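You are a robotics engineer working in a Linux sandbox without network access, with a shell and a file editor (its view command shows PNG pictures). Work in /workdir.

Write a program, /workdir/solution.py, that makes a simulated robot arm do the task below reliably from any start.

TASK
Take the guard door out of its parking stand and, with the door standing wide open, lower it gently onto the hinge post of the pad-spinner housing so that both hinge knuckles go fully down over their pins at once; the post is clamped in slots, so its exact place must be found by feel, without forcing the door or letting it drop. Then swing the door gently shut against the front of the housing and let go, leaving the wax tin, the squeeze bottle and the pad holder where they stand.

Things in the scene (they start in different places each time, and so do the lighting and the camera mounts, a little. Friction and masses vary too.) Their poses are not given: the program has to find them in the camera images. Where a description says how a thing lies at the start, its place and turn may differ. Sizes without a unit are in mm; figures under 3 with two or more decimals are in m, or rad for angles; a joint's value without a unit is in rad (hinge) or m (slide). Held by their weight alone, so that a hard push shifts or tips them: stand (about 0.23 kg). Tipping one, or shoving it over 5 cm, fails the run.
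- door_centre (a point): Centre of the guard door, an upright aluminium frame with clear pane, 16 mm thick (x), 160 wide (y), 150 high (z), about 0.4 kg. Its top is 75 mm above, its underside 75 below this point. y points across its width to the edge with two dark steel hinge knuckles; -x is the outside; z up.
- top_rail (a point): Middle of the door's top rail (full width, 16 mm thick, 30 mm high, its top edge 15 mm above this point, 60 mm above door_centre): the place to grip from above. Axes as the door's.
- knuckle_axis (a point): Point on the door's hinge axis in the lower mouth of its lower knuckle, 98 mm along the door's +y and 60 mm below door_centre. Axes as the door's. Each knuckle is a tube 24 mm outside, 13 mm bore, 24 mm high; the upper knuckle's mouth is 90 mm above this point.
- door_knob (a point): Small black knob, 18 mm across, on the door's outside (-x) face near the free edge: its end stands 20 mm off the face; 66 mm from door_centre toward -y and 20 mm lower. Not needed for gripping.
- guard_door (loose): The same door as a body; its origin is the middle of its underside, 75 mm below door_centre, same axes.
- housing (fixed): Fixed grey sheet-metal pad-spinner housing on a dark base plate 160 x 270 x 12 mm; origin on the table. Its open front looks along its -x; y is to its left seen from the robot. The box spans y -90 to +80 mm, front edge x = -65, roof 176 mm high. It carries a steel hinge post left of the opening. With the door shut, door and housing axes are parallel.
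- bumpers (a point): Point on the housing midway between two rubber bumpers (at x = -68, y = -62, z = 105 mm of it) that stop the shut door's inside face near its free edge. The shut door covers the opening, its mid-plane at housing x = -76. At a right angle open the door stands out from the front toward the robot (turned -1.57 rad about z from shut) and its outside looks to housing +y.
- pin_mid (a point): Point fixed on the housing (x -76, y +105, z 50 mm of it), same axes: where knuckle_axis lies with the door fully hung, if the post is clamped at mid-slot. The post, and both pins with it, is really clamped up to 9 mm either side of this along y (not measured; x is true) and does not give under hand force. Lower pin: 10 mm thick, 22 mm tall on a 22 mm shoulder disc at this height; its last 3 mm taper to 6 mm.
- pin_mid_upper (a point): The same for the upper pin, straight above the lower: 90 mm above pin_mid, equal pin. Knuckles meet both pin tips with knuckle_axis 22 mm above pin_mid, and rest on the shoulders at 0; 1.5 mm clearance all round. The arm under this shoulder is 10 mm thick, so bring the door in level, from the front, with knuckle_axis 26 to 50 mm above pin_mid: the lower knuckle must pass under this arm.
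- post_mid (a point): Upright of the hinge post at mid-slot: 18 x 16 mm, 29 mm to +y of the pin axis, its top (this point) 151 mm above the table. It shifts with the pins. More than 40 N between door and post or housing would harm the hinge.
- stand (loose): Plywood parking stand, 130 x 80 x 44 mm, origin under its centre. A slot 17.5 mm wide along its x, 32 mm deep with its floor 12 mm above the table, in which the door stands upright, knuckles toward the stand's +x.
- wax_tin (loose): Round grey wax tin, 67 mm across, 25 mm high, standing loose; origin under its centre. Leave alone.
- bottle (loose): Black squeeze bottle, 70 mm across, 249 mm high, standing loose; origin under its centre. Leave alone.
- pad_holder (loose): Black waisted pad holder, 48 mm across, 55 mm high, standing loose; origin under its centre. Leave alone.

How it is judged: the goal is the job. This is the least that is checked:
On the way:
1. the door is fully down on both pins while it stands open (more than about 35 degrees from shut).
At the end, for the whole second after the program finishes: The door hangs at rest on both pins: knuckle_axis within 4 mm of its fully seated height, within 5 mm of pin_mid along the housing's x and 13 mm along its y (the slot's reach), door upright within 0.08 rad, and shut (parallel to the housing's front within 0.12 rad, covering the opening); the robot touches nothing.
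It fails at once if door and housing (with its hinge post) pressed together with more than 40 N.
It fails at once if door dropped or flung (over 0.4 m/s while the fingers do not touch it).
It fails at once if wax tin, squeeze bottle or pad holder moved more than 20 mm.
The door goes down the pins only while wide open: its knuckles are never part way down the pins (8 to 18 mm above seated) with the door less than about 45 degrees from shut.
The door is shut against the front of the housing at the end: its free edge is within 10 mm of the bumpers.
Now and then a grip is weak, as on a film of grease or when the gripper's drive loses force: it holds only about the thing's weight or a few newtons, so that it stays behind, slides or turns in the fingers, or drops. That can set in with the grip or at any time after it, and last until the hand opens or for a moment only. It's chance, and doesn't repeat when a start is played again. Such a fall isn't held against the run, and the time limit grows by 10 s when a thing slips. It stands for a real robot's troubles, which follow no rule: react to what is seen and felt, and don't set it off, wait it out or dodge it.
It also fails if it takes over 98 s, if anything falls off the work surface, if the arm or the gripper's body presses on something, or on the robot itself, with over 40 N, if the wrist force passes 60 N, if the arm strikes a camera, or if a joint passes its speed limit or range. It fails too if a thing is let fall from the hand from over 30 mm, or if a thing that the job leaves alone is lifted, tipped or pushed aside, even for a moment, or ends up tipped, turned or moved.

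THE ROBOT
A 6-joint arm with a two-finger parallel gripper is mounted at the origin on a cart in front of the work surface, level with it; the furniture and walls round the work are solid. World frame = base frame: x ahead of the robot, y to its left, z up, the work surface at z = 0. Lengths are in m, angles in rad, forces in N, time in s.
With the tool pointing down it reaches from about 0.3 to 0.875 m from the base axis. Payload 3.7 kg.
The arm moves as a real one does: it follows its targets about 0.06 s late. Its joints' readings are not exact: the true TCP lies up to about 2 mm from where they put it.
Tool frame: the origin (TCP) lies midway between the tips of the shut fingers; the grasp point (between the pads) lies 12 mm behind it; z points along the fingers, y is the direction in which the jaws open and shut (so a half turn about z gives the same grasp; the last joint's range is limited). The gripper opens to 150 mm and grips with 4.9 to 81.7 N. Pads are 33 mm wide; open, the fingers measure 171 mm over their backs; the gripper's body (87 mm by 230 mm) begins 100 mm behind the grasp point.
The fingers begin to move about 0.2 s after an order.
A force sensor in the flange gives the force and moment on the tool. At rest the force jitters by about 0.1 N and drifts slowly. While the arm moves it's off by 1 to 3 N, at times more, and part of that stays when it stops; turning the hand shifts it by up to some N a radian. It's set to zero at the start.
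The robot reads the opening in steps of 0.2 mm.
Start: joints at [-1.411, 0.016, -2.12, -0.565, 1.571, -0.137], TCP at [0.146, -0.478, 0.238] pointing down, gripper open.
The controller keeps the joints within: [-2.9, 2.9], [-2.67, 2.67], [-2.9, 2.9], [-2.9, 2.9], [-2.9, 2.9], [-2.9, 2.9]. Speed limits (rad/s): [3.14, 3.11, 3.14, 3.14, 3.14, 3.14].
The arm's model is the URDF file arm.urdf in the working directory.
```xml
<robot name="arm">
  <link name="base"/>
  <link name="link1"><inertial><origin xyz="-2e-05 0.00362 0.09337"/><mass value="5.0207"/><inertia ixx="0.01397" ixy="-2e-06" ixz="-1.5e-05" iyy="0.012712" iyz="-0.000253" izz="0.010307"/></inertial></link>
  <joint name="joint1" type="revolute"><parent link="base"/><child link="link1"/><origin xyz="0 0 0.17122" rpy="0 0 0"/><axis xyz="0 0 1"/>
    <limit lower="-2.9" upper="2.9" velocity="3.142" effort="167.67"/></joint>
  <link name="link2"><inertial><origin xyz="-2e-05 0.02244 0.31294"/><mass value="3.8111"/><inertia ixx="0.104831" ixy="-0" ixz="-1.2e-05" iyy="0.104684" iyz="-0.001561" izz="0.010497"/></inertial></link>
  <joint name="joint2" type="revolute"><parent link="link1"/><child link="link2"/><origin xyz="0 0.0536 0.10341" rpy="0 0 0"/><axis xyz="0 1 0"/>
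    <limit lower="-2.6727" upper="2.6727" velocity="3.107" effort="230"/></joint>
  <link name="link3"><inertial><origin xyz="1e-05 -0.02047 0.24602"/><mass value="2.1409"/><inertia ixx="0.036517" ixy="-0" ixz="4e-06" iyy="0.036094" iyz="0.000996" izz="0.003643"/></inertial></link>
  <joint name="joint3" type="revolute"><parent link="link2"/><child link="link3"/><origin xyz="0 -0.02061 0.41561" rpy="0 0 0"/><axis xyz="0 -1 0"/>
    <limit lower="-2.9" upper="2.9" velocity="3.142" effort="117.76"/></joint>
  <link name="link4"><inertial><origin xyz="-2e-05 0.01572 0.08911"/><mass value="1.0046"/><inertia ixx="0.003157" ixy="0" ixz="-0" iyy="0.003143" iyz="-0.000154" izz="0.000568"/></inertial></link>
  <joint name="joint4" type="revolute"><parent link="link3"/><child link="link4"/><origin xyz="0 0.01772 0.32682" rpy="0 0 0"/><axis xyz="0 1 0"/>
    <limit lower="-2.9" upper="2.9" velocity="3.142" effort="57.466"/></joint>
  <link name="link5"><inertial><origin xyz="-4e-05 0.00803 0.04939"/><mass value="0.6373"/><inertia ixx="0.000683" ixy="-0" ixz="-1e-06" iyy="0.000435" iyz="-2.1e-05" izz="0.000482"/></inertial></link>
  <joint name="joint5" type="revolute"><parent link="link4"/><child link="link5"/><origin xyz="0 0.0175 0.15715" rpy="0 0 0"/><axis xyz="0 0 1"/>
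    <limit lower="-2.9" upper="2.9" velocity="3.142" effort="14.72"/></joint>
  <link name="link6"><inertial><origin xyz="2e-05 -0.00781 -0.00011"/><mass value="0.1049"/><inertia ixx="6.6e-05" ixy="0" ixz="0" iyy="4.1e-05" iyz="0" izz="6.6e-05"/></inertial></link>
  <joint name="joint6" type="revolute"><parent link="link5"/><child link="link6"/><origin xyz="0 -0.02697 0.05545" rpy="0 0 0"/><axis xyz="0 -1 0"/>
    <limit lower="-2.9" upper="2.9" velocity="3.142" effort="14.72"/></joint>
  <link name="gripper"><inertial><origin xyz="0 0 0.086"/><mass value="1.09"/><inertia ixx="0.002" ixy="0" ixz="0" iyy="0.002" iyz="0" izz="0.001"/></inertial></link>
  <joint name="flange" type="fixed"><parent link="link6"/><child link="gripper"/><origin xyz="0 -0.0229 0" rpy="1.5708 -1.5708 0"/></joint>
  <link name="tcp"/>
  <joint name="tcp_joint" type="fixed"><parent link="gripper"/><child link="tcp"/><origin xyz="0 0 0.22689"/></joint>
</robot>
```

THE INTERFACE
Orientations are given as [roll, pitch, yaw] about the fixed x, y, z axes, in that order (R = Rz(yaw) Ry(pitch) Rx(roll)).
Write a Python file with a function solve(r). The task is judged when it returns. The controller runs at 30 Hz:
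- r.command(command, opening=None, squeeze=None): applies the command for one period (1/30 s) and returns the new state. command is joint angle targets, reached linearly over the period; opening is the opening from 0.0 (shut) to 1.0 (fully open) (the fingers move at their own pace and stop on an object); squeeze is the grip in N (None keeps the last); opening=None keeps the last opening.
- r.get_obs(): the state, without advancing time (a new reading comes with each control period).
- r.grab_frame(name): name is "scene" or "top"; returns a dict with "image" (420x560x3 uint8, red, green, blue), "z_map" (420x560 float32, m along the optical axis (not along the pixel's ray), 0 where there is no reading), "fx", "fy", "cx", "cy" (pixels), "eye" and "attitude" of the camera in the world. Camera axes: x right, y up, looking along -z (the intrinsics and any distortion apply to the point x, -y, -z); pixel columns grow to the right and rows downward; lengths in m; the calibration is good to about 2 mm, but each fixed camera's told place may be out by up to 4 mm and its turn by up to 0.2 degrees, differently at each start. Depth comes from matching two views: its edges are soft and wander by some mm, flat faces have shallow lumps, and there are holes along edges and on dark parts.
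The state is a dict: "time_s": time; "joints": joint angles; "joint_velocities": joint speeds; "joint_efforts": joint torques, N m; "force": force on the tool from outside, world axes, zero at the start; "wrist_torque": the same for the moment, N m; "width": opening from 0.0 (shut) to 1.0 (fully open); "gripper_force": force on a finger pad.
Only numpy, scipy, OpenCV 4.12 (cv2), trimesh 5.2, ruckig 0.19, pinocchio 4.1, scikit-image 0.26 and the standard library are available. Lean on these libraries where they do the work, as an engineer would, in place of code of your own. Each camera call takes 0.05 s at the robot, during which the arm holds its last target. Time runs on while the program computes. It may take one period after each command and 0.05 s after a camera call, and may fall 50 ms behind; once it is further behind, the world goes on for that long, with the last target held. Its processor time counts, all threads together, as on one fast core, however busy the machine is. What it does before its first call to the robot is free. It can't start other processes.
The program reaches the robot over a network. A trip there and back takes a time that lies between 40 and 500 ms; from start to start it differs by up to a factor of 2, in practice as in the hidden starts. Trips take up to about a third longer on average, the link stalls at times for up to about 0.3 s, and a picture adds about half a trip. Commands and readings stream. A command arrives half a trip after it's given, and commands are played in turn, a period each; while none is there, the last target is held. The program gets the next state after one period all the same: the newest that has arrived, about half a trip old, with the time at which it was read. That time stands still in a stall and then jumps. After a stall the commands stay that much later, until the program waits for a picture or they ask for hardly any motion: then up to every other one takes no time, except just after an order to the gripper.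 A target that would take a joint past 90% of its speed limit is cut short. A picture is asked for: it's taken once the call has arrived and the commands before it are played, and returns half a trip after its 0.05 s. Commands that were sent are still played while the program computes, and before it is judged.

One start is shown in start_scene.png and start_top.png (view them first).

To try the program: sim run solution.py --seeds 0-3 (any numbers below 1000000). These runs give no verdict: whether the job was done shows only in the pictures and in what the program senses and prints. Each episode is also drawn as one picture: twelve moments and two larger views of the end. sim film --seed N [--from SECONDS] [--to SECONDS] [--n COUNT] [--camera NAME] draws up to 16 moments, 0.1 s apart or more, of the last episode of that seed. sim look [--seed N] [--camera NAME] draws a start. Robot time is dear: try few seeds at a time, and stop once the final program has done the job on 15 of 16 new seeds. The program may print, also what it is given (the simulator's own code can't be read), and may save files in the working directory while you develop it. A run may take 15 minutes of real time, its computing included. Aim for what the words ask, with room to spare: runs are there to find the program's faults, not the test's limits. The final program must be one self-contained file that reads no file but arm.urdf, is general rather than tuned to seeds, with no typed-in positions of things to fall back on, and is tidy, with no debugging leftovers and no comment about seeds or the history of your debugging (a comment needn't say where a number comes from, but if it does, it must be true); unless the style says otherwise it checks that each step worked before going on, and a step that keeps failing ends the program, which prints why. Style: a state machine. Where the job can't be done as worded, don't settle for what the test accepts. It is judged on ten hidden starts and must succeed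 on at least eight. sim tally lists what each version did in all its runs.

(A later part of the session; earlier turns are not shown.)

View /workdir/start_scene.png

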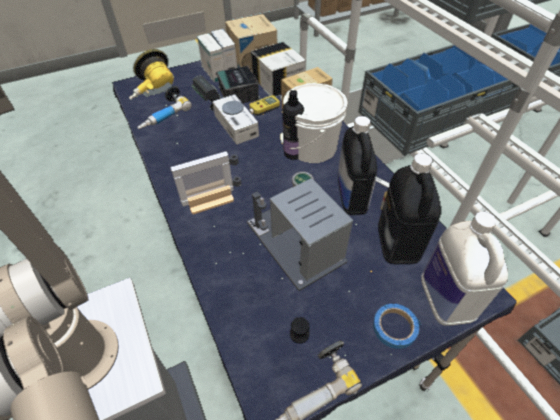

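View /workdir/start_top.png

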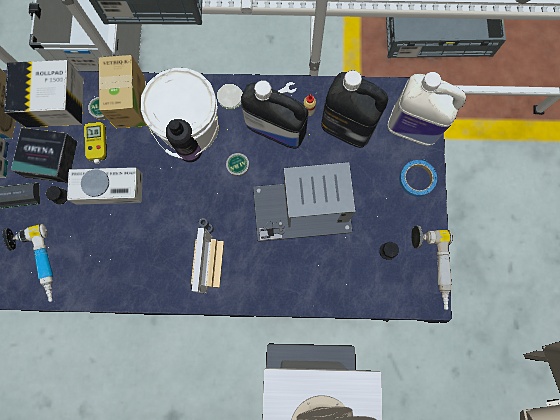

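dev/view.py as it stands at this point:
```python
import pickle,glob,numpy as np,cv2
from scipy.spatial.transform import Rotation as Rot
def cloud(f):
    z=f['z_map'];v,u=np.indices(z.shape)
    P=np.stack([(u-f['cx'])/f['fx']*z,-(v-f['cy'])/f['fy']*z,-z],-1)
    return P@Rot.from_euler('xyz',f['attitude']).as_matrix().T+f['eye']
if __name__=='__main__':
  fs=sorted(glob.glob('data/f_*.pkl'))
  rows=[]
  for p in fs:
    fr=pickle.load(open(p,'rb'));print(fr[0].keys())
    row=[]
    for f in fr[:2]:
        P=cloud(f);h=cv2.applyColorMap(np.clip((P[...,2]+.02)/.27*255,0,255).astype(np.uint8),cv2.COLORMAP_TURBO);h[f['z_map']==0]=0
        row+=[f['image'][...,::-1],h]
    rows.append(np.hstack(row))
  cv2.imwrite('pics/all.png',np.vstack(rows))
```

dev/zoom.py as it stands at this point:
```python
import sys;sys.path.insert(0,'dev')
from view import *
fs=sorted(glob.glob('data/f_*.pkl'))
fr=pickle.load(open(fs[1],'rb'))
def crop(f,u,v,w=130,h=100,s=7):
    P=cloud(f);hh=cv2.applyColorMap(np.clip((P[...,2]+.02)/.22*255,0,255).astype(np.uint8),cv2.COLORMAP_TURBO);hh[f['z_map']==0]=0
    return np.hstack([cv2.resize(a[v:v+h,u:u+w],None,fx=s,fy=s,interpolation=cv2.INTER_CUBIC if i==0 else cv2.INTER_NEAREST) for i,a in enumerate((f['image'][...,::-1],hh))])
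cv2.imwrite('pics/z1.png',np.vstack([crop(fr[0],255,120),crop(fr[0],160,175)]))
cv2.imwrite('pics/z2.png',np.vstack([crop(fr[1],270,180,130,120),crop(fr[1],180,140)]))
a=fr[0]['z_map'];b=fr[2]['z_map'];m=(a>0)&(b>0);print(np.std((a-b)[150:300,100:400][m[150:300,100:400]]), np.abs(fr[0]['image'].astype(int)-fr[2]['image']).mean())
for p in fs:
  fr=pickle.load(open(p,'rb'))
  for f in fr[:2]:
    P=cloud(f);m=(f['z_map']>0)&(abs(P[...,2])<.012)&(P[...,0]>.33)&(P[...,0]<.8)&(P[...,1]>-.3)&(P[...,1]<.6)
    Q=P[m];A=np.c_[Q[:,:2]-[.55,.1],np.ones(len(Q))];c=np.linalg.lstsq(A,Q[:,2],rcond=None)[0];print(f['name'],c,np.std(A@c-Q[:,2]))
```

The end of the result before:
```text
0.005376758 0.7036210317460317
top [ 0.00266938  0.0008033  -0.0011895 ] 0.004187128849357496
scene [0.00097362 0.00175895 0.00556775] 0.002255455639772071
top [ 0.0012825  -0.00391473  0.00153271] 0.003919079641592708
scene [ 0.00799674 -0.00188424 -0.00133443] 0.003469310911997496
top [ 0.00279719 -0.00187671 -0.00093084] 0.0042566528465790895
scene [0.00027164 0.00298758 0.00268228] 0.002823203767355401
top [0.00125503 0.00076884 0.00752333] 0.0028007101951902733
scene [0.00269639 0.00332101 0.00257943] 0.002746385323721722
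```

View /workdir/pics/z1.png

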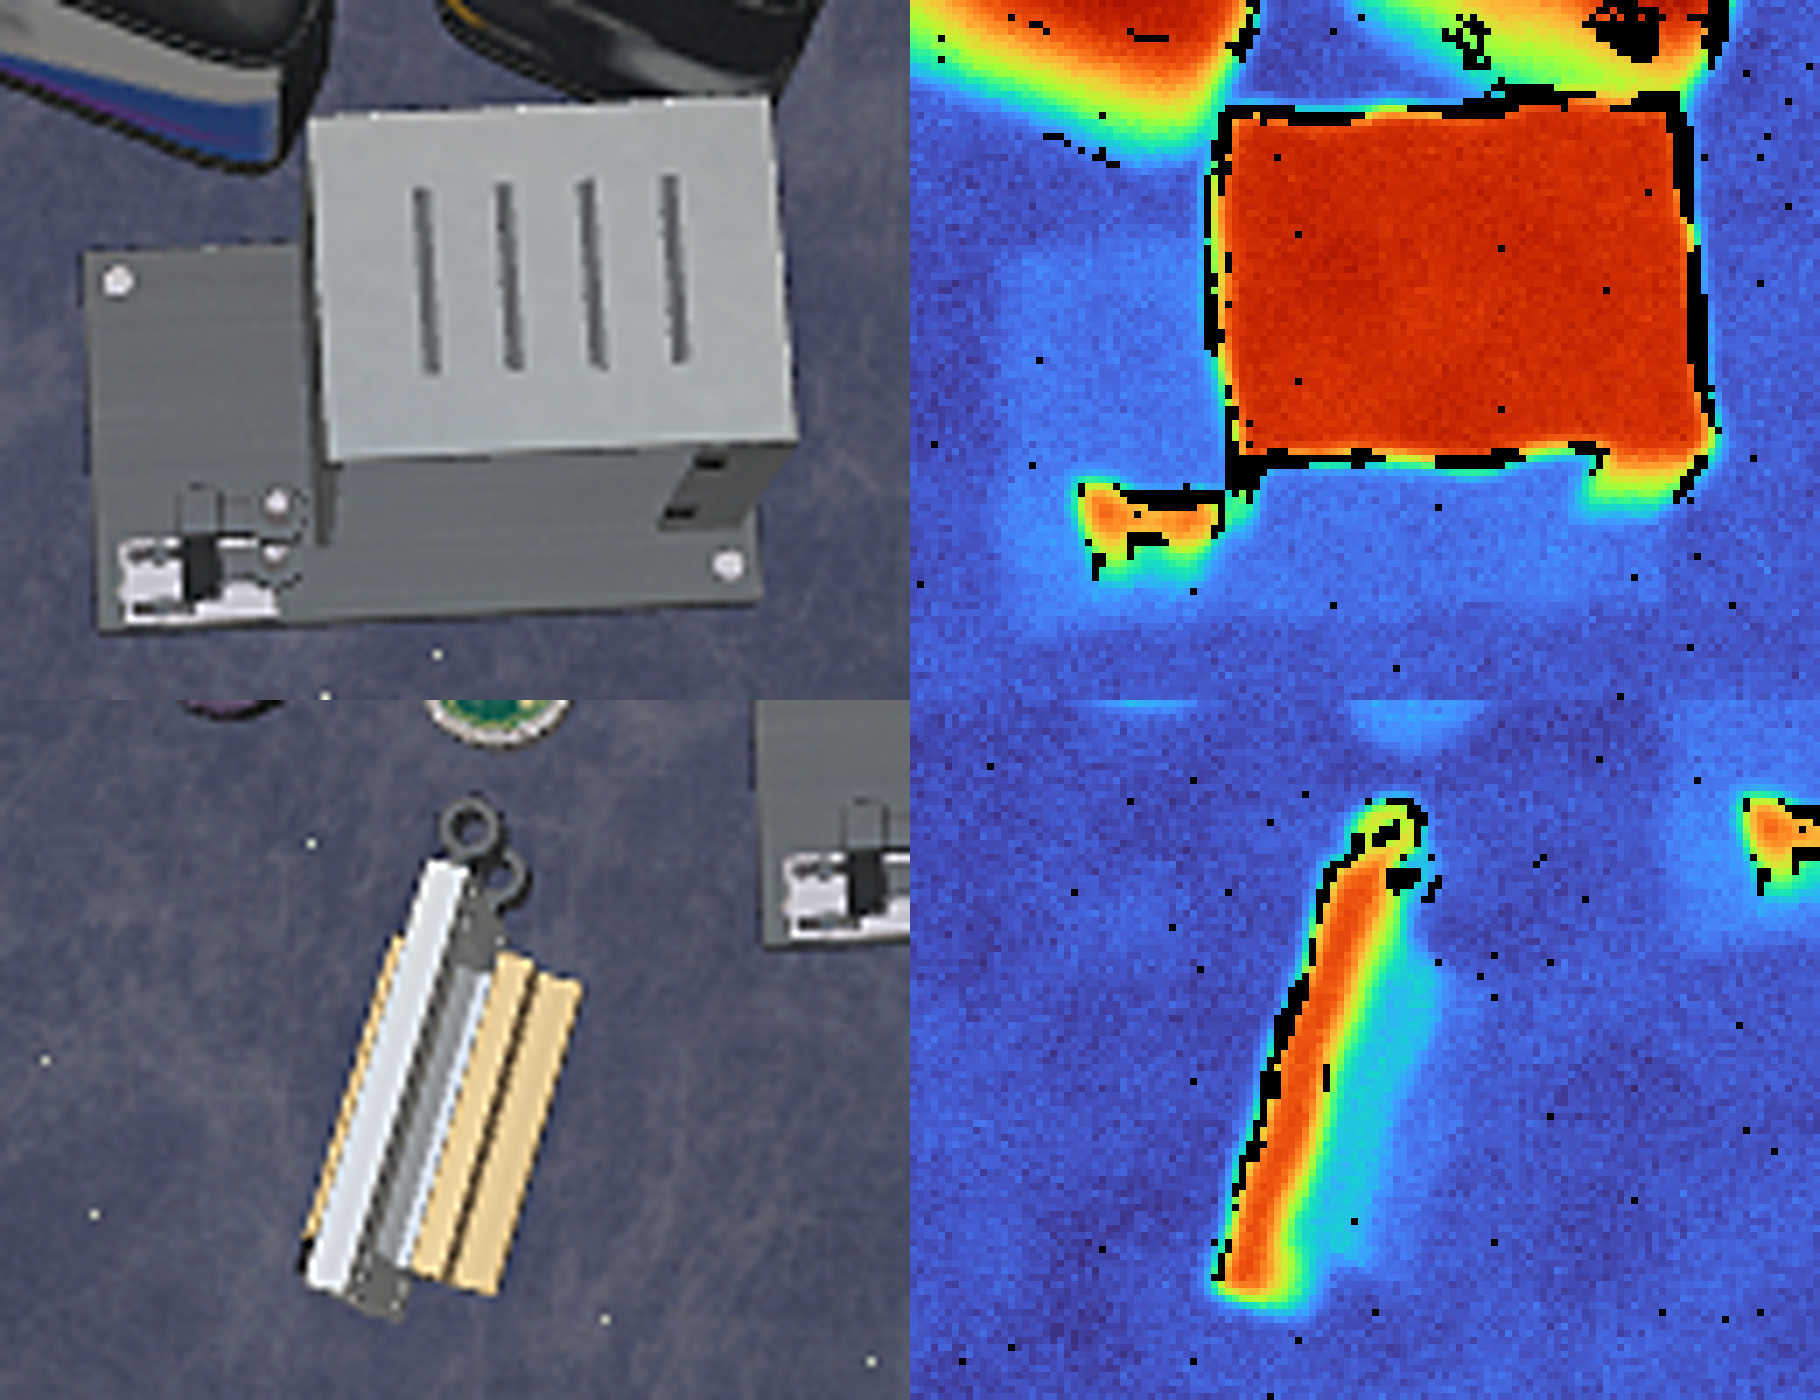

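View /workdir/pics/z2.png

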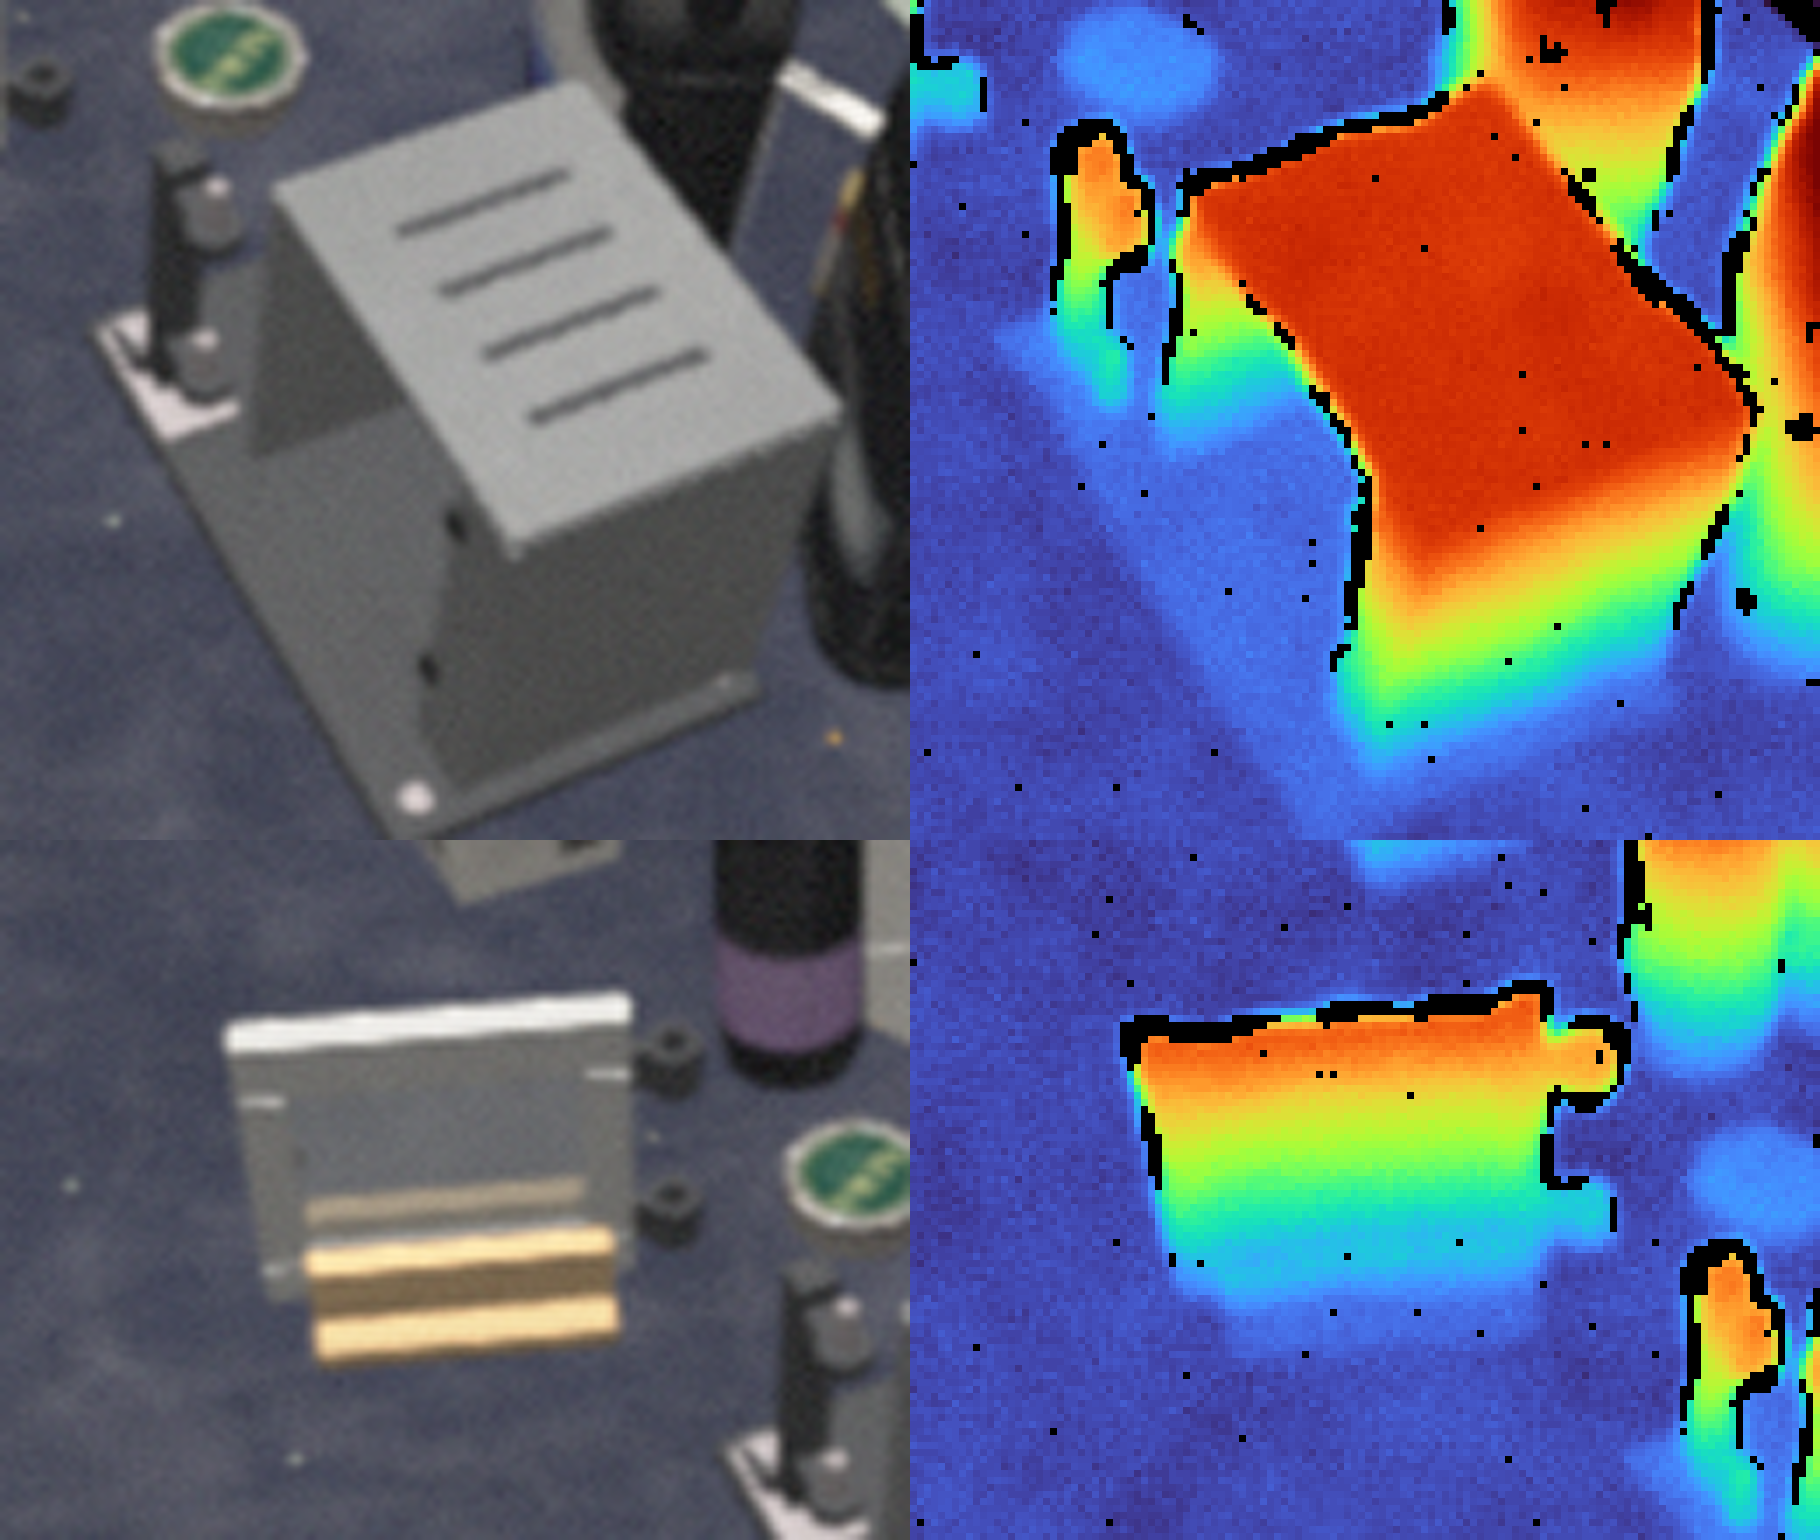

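```bash
cd /workdir; cat > dev/per.py <<'E'
import sys;sys.path.insert(0,'dev')
from view import *
from scipy import ndimage, optimize
def proj(f,P):
    c=(P-f['eye'])@Rot.from_euler('xyz',f['attitude']).as_matrix()
    return np.stack([f['cx']+f['fx']*c[...,0]/-c[...,2],f['cy']-f['fy']*c[...,1]/-c[...,2]],-1)
def samp(g,uv): return ndimage.map_coordinates(g,[uv[...,1],uv[...,0]],order=1,mode='nearest')
def blobs(f,h,tol):
    P=cloud(f);m=(f['z_map']>0)&(abs(P[...,2]-h)<tol)&(np.hypot(P[...,0],P[...,1])<.9)
    lab,n=ndimage.label(m)
    for i in range(1,n+1):
        Q=P[lab==i]
        if len(Q)<80: continue
        c,s,a=cv2.minAreaRect((Q[:,:2]*1000).astype(np.float32));a=np.radians(a)
        if s[0]>s[1]: s=s[::-1];a+=np.pi/2
        yield np.array(c)/1000,np.array(s)/1000,(a+np.pi/2)%np.pi-np.pi/2,len(Q),np.median(Q[:,2])
def fit(f,p,h,size):
    g=f['image'].astype(float).mean(2)
    p=np.r_[p,size]
    def pts(p):
        t=np.linspace(-.42,.42,21);o=np.ones(21)*.5
        L=np.r_[np.c_[o,t],np.c_[-o,t],np.c_[t,o],np.c_[t,-o]]*p[3:5];N=np.repeat([[1,0],[-1,0],[0,1],[0,-1]],21,0)
        R=Rot.from_euler('z',p[2]).as_matrix()[:2,:2]
        return np.c_[L@R.T+p[:2],np.full(84,h)],np.c_[N@R.T,np.zeros(84)]
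    for reach in (.012,.006,.004):
        X,N=pts(p);d=np.arange(-reach,reach,.00025)
        pr=samp(g,proj(f,X[:,None]+d[None,:,None]*N[:,None]))
        gr=-ndimage.gaussian_filter1d(pr,5,axis=1,order=1,mode='nearest')
        E=X+d[gr.argmax(1)][:,None]*N
        res=lambda q:((pts(q)[0]-E)*pts(q)[1]).sum(1)
        p=optimize.least_squares(res,p,loss='cauchy',f_scale=.0007,x_scale=.01).x
    return p,np.median(abs(res(p)))
out=[]
for pth in sorted(glob.glob('data/f_*.pkl')):
    fr=pickle.load(open(pth,'rb'));row=[]
    for f in fr[:2]:
        print(f['name'])
        for h,sz in((.176,(.13,.17)),(.162,(.016,.16))):
            for c,s,a,n,z in blobs(f,h,.016):
                if abs(s-sz).max()<.04:
                    p,e=fit(f,np.r_[c,a],h,sz);print('  ',h,c.round(4),s.round(3),round(a,3),n,round(z,4),'->',p.round(4),round(e,5))
                    if h==.176:
                        X,Y=np.meshgrid(np.arange(-40,-110,-.25),np.arange(170,70,-.25),indexing='ij')
                        R=Rot.from_euler('z',p[2]).as_matrix()
                        for zz in(.162,.151,.072):
                            W=np.stack([X/1e3+.065-p[3]/2,Y/1e3+.005,X*0+zz],-1)@R.T+[p[0],p[1],0];uv=proj(f,W).astype(np.float32)
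                            im=cv2.remap(f['image'][...,::-1],uv[...,0],uv[...,1],cv2.INTER_CUBIC);cv2.drawMarker(im,(260,144),(0,0,255));row.append(im)
    out.append(np.hstack(row))
cv2.imwrite('pics/z1.png',np.vstack(out))
E
python dev/per.py
```

View /workdir/pics/z1.png

```text
top
   0.176 [0.7579 0.3634] [0.12  0.179] 0.488 1536 0.1793 -> [0.7594 0.3677 0.4421 0.1196 0.1801] 0.00191
   0.176 [ 0.6558 -0.0895] [0.129 0.169] 0.156 3097 0.1724 -> [ 0.6536 -0.0898  0.1784  0.1282  0.1685] 0.00047
   0.162 [ 0.8159 -0.2382] [0.04  0.139] -0.561 279 0.161 -> [ 0.8131 -0.233  -0.3538  0.0076  0.1494] 0.00035
   0.162 [0.804  0.1559] [0.038 0.173] -0.25 372 0.164 -> [ 0.8033  0.1545 -0.0987  0.0121  0.1528] 0.00228
   0.162 [0.4894 0.3998] [0.015 0.158] -1.382 295 0.1557 -> [ 0.4874  0.3978 -1.394   0.0152  0.159 ] 0.0005
scene
   0.176 [0.786  0.3379] [0.127 0.146] 0.707 845 0.1841 -> [0.7847 0.3278 0.6844 0.1256 0.1741] 0.002
   0.176 [ 0.661  -0.0943] [0.141 0.176] 0.178 3517 0.1784 -> [ 0.6584 -0.0963  0.1792  0.1294  0.1703] 0.00025
   0.162 [0.7664 0.3215] [0.027 0.166] 1.179 418 0.1618 -> [0.7749 0.3222 1.1423 0.0205 0.1593] 0.0012
   0.162 [0.4946 0.3954] [0.04  0.159] -1.362 419 0.1581 -> [ 0.4905  0.3927 -1.3868  0.018   0.1598] 0.00026
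   0.162 [ 0.8168 -0.2595] [0.048 0.153] -0.074 610 0.162 -> [ 0.8218 -0.2544  0.0972  0.0231  0.162 ] 0.00106
top
   0.176 [0.7717 0.3649] [0.092 0.18 ] 0.451 1541 0.1808 -> [0.7696 0.3624 0.5024 0.1284 0.168 ] 0.00169
   0.176 [ 0.6848 -0.0209] [0.131 0.17 ] 0.011 2990 0.1754 -> [ 0.6828 -0.0202  0.0315  0.1287  0.1688] 0.00045
   0.162 [ 0.8193 -0.246 ] [0.028 0.139] -0.498 293 0.1622 -> [ 0.8181 -0.2417 -0.3507  0.0056  0.1502] 0.00047
   0.162 [0.8083 0.1487] [0.039 0.179] -0.314 343 0.164 -> [ 0.8137  0.1432 -0.3631  0.0276  0.1682] 0.00094
   0.162 [0.5135 0.2808] [0.015 0.157] 1.294 275 0.1573 -> [0.5124 0.2828 1.2968 0.0192 0.1589] 0.00041
scene
   0.176 [0.757  0.3566] [0.126 0.177] 0.461 925 0.1777 -> [0.7528 0.3562 0.4574 0.1323 0.1624] 0.00176
   0.176 [ 0.6874 -0.0148] [0.135 0.174] 0.027 2789 0.1725 -> [ 0.6818 -0.0187  0.0365  0.1302  0.1692] 0.00026
   0.162 [0.7572 0.3349] [0.043 0.181] 1.045 474 0.1617 -> [0.7597 0.3325 0.9784 0.0195 0.1715] 0.00115
   0.162 [0.5138 0.2836] [0.028 0.159] 1.361 256 0.1516 -> [0.5115 0.2803 1.3008 0.0171 0.1601] 0.0003
   0.162 [ 0.8141 -0.2618] [0.048 0.147] -0.045 592 0.1628 -> [ 0.8036 -0.2606 -0.0176  0.0184  0.158 ] 0.00153
top
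   0.176 [ 0.6362 -0.0839] [0.128 0.167] -0.212 3075 0.1729 -> [ 0.6344 -0.0839 -0.1954  0.1291  0.1689] 0.00045
   0.162 [ 0.8186 -0.241 ] [0.04  0.143] -0.575 330 0.1626 -> [ 0.8192 -0.2379 -0.3514  0.0072  0.1489] 0.00043
   0.162 [ 0.8067 -0.0506] [0.02  0.138] -0.389 242 0.1626 -> [ 0.8063 -0.0504 -0.4433  0.0173  0.1541] 0.00064
   0.162 [0.7719 0.3723] [0.044 0.153] 0.35 223 0.1646 -> [0.766  0.3699 0.4107 0.0182 0.1696] 0.00147
   0.162 [0.4778 0.2283] [0.013 0.158] -1.473 239 0.1554 -> [ 0.4765  0.2284 -1.482   0.0142  0.1584] 0.00026
scene
   0.176 [ 0.6334 -0.0817] [0.136 0.181] -0.193 3468 0.1762 -> [ 0.6311 -0.083  -0.1997  0.1301  0.17  ] 0.00024
   0.162 [0.4756 0.233 ] [0.034 0.16 ] -1.484 409 0.157 -> [ 0.4728  0.2316 -1.4805  0.0172  0.1613] 0.00024
   0.162 [ 0.8209 -0.2537] [0.049 0.162] -0.144 610 0.1622 -> [ 0.8145 -0.2447 -0.3562  0.0085  0.1369] 0.00048
top
   0.176 [ 0.6596 -0.0321] [0.133 0.173] -0.167 2997 0.1824 -> [ 0.6596 -0.0317 -0.1649  0.1292  0.169 ] 0.00049
   0.162 [ 0.8168 -0.2418] [0.028 0.134] -0.479 287 0.1632 -> [ 0.8181 -0.2436 -0.3586  0.0075  0.1593] 0.00043
   0.162 [0.42   0.3805] [0.018 0.154] -1.344 331 0.1638 -> [ 0.4185  0.3805 -1.3622  0.0161  0.1592] 0.00027
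scene
   0.176 [0.759  0.3591] [0.122 0.183] 0.493 1048 0.1828 -> [0.7613 0.3542 0.5013 0.1336 0.1763] 0.00195
   0.176 [ 0.6556 -0.0257] [0.136 0.184] -0.182 2965 0.1757 -> [ 0.6541 -0.0296 -0.1635  0.13    0.1692] 0.00025
   0.162 [0.4136 0.3847] [0.035 0.16 ] -1.396 356 0.1558 -> [ 0.4131  0.3817 -1.3565  0.0174  0.1611] 0.00027
   0.162 [ 0.8036 -0.0425] [0.011 0.123] -0.45 156 0.1624 -> [ 0.8072 -0.0476 -0.4328  0.0061  0.1659] 0.00054
   0.162 [ 0.8123 -0.2589] [0.051 0.149] -0.029 567 0.1617 -> [ 0.8052 -0.2564 -0.1332  0.0106  0.1675] 0.00162
Traceback (most recent call last):
  File "/workdir/dev/per.py", line 49, in <module>
    cv2.imwrite('pics/z1.png',np.vstack(out))
                              ~~~~~~~~~^^^^^
ValueError: all the input array dimensions except for the concatenation axis must match exactly, but along dimension 1, the array at index 0 has size 4800 and the array at index 2 has size 2400
```

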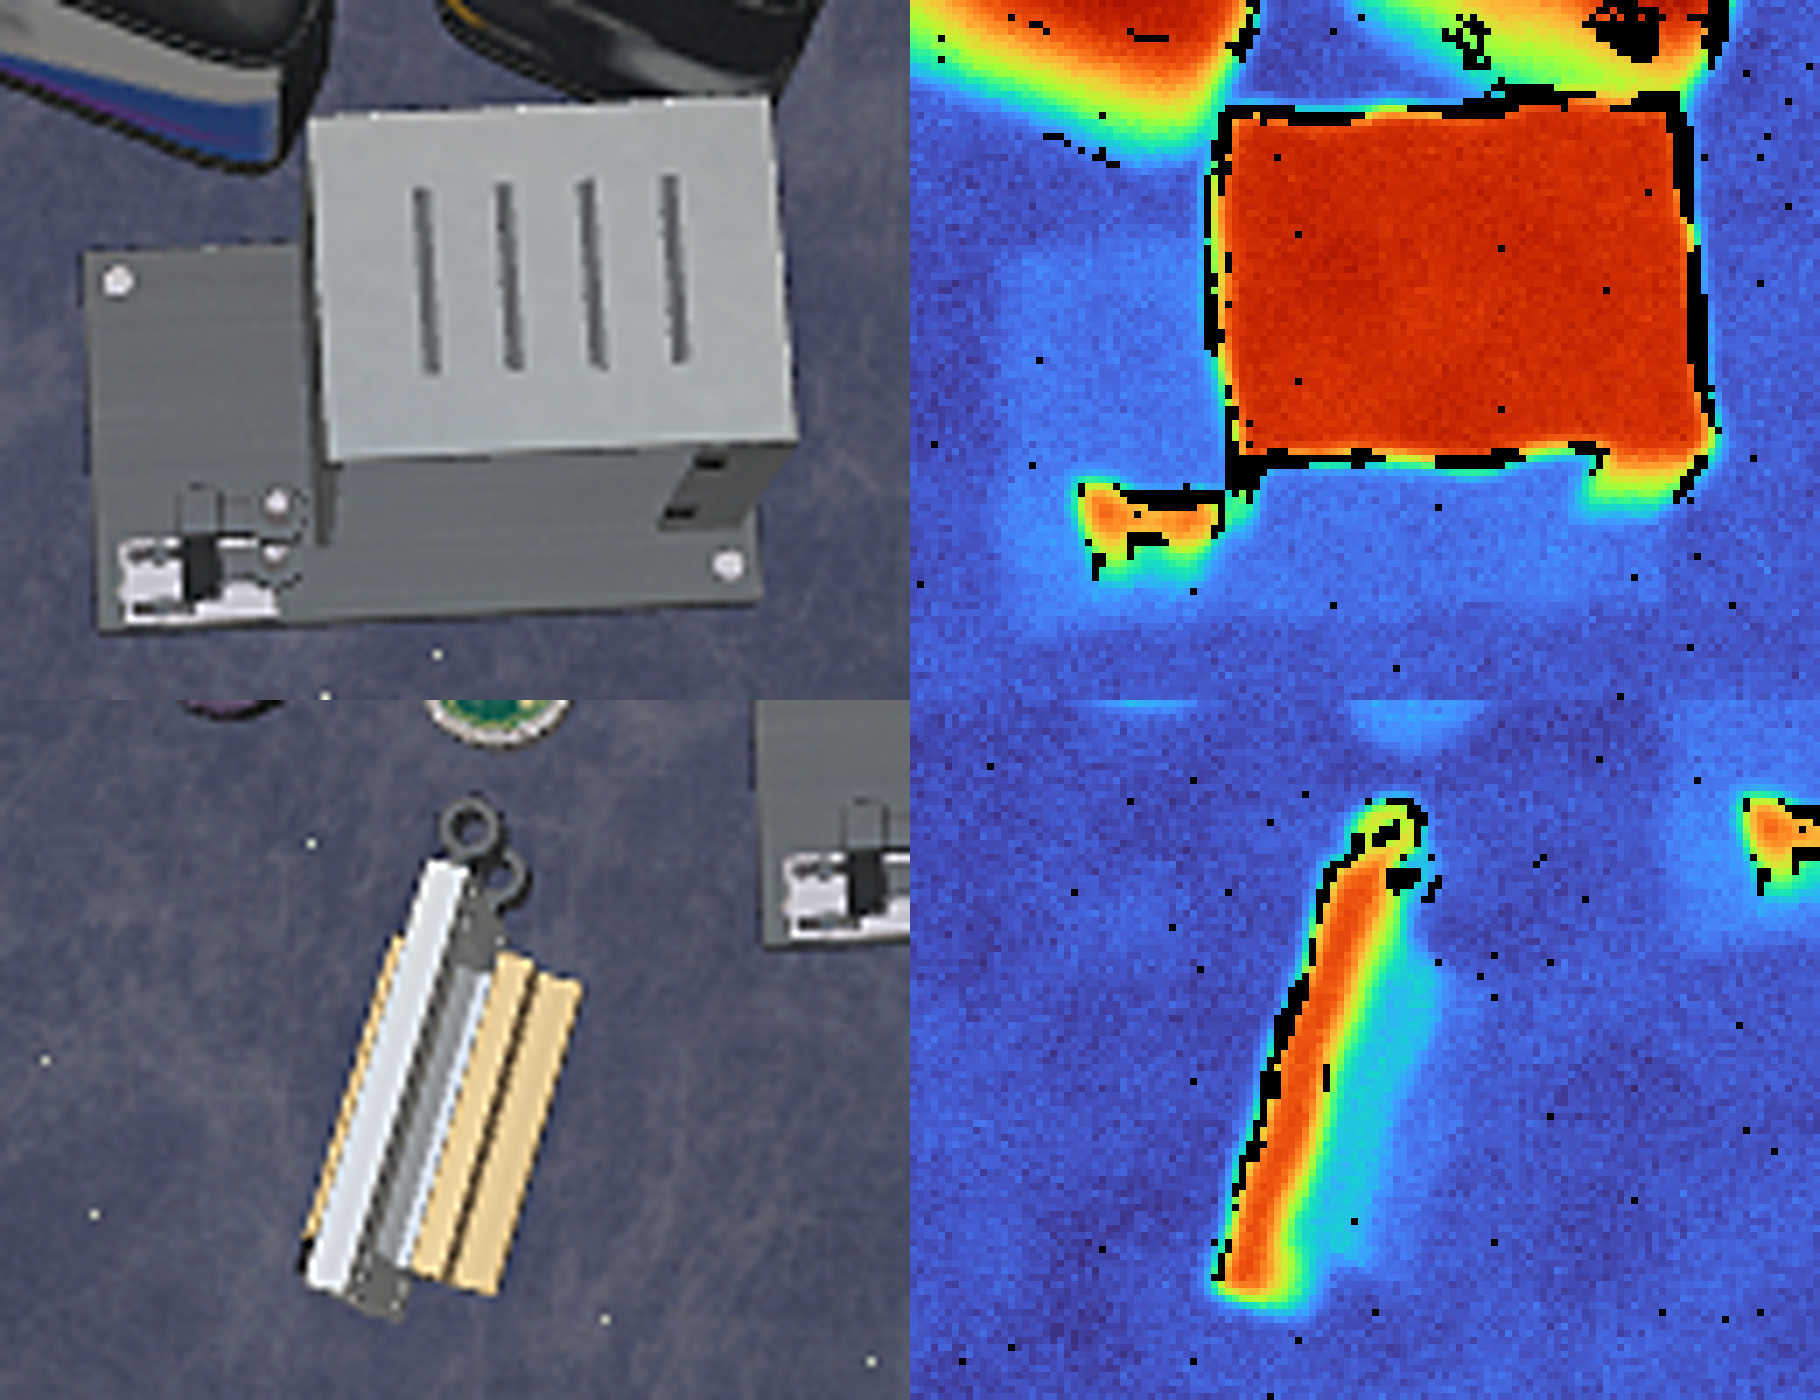

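```bash
cd /workdir; sed -i 's/if h==.176:/if h==.176 and e<.001:/' dev/per.py; python dev/per.py >/dev/null
```

View /workdir/pics/z1.png

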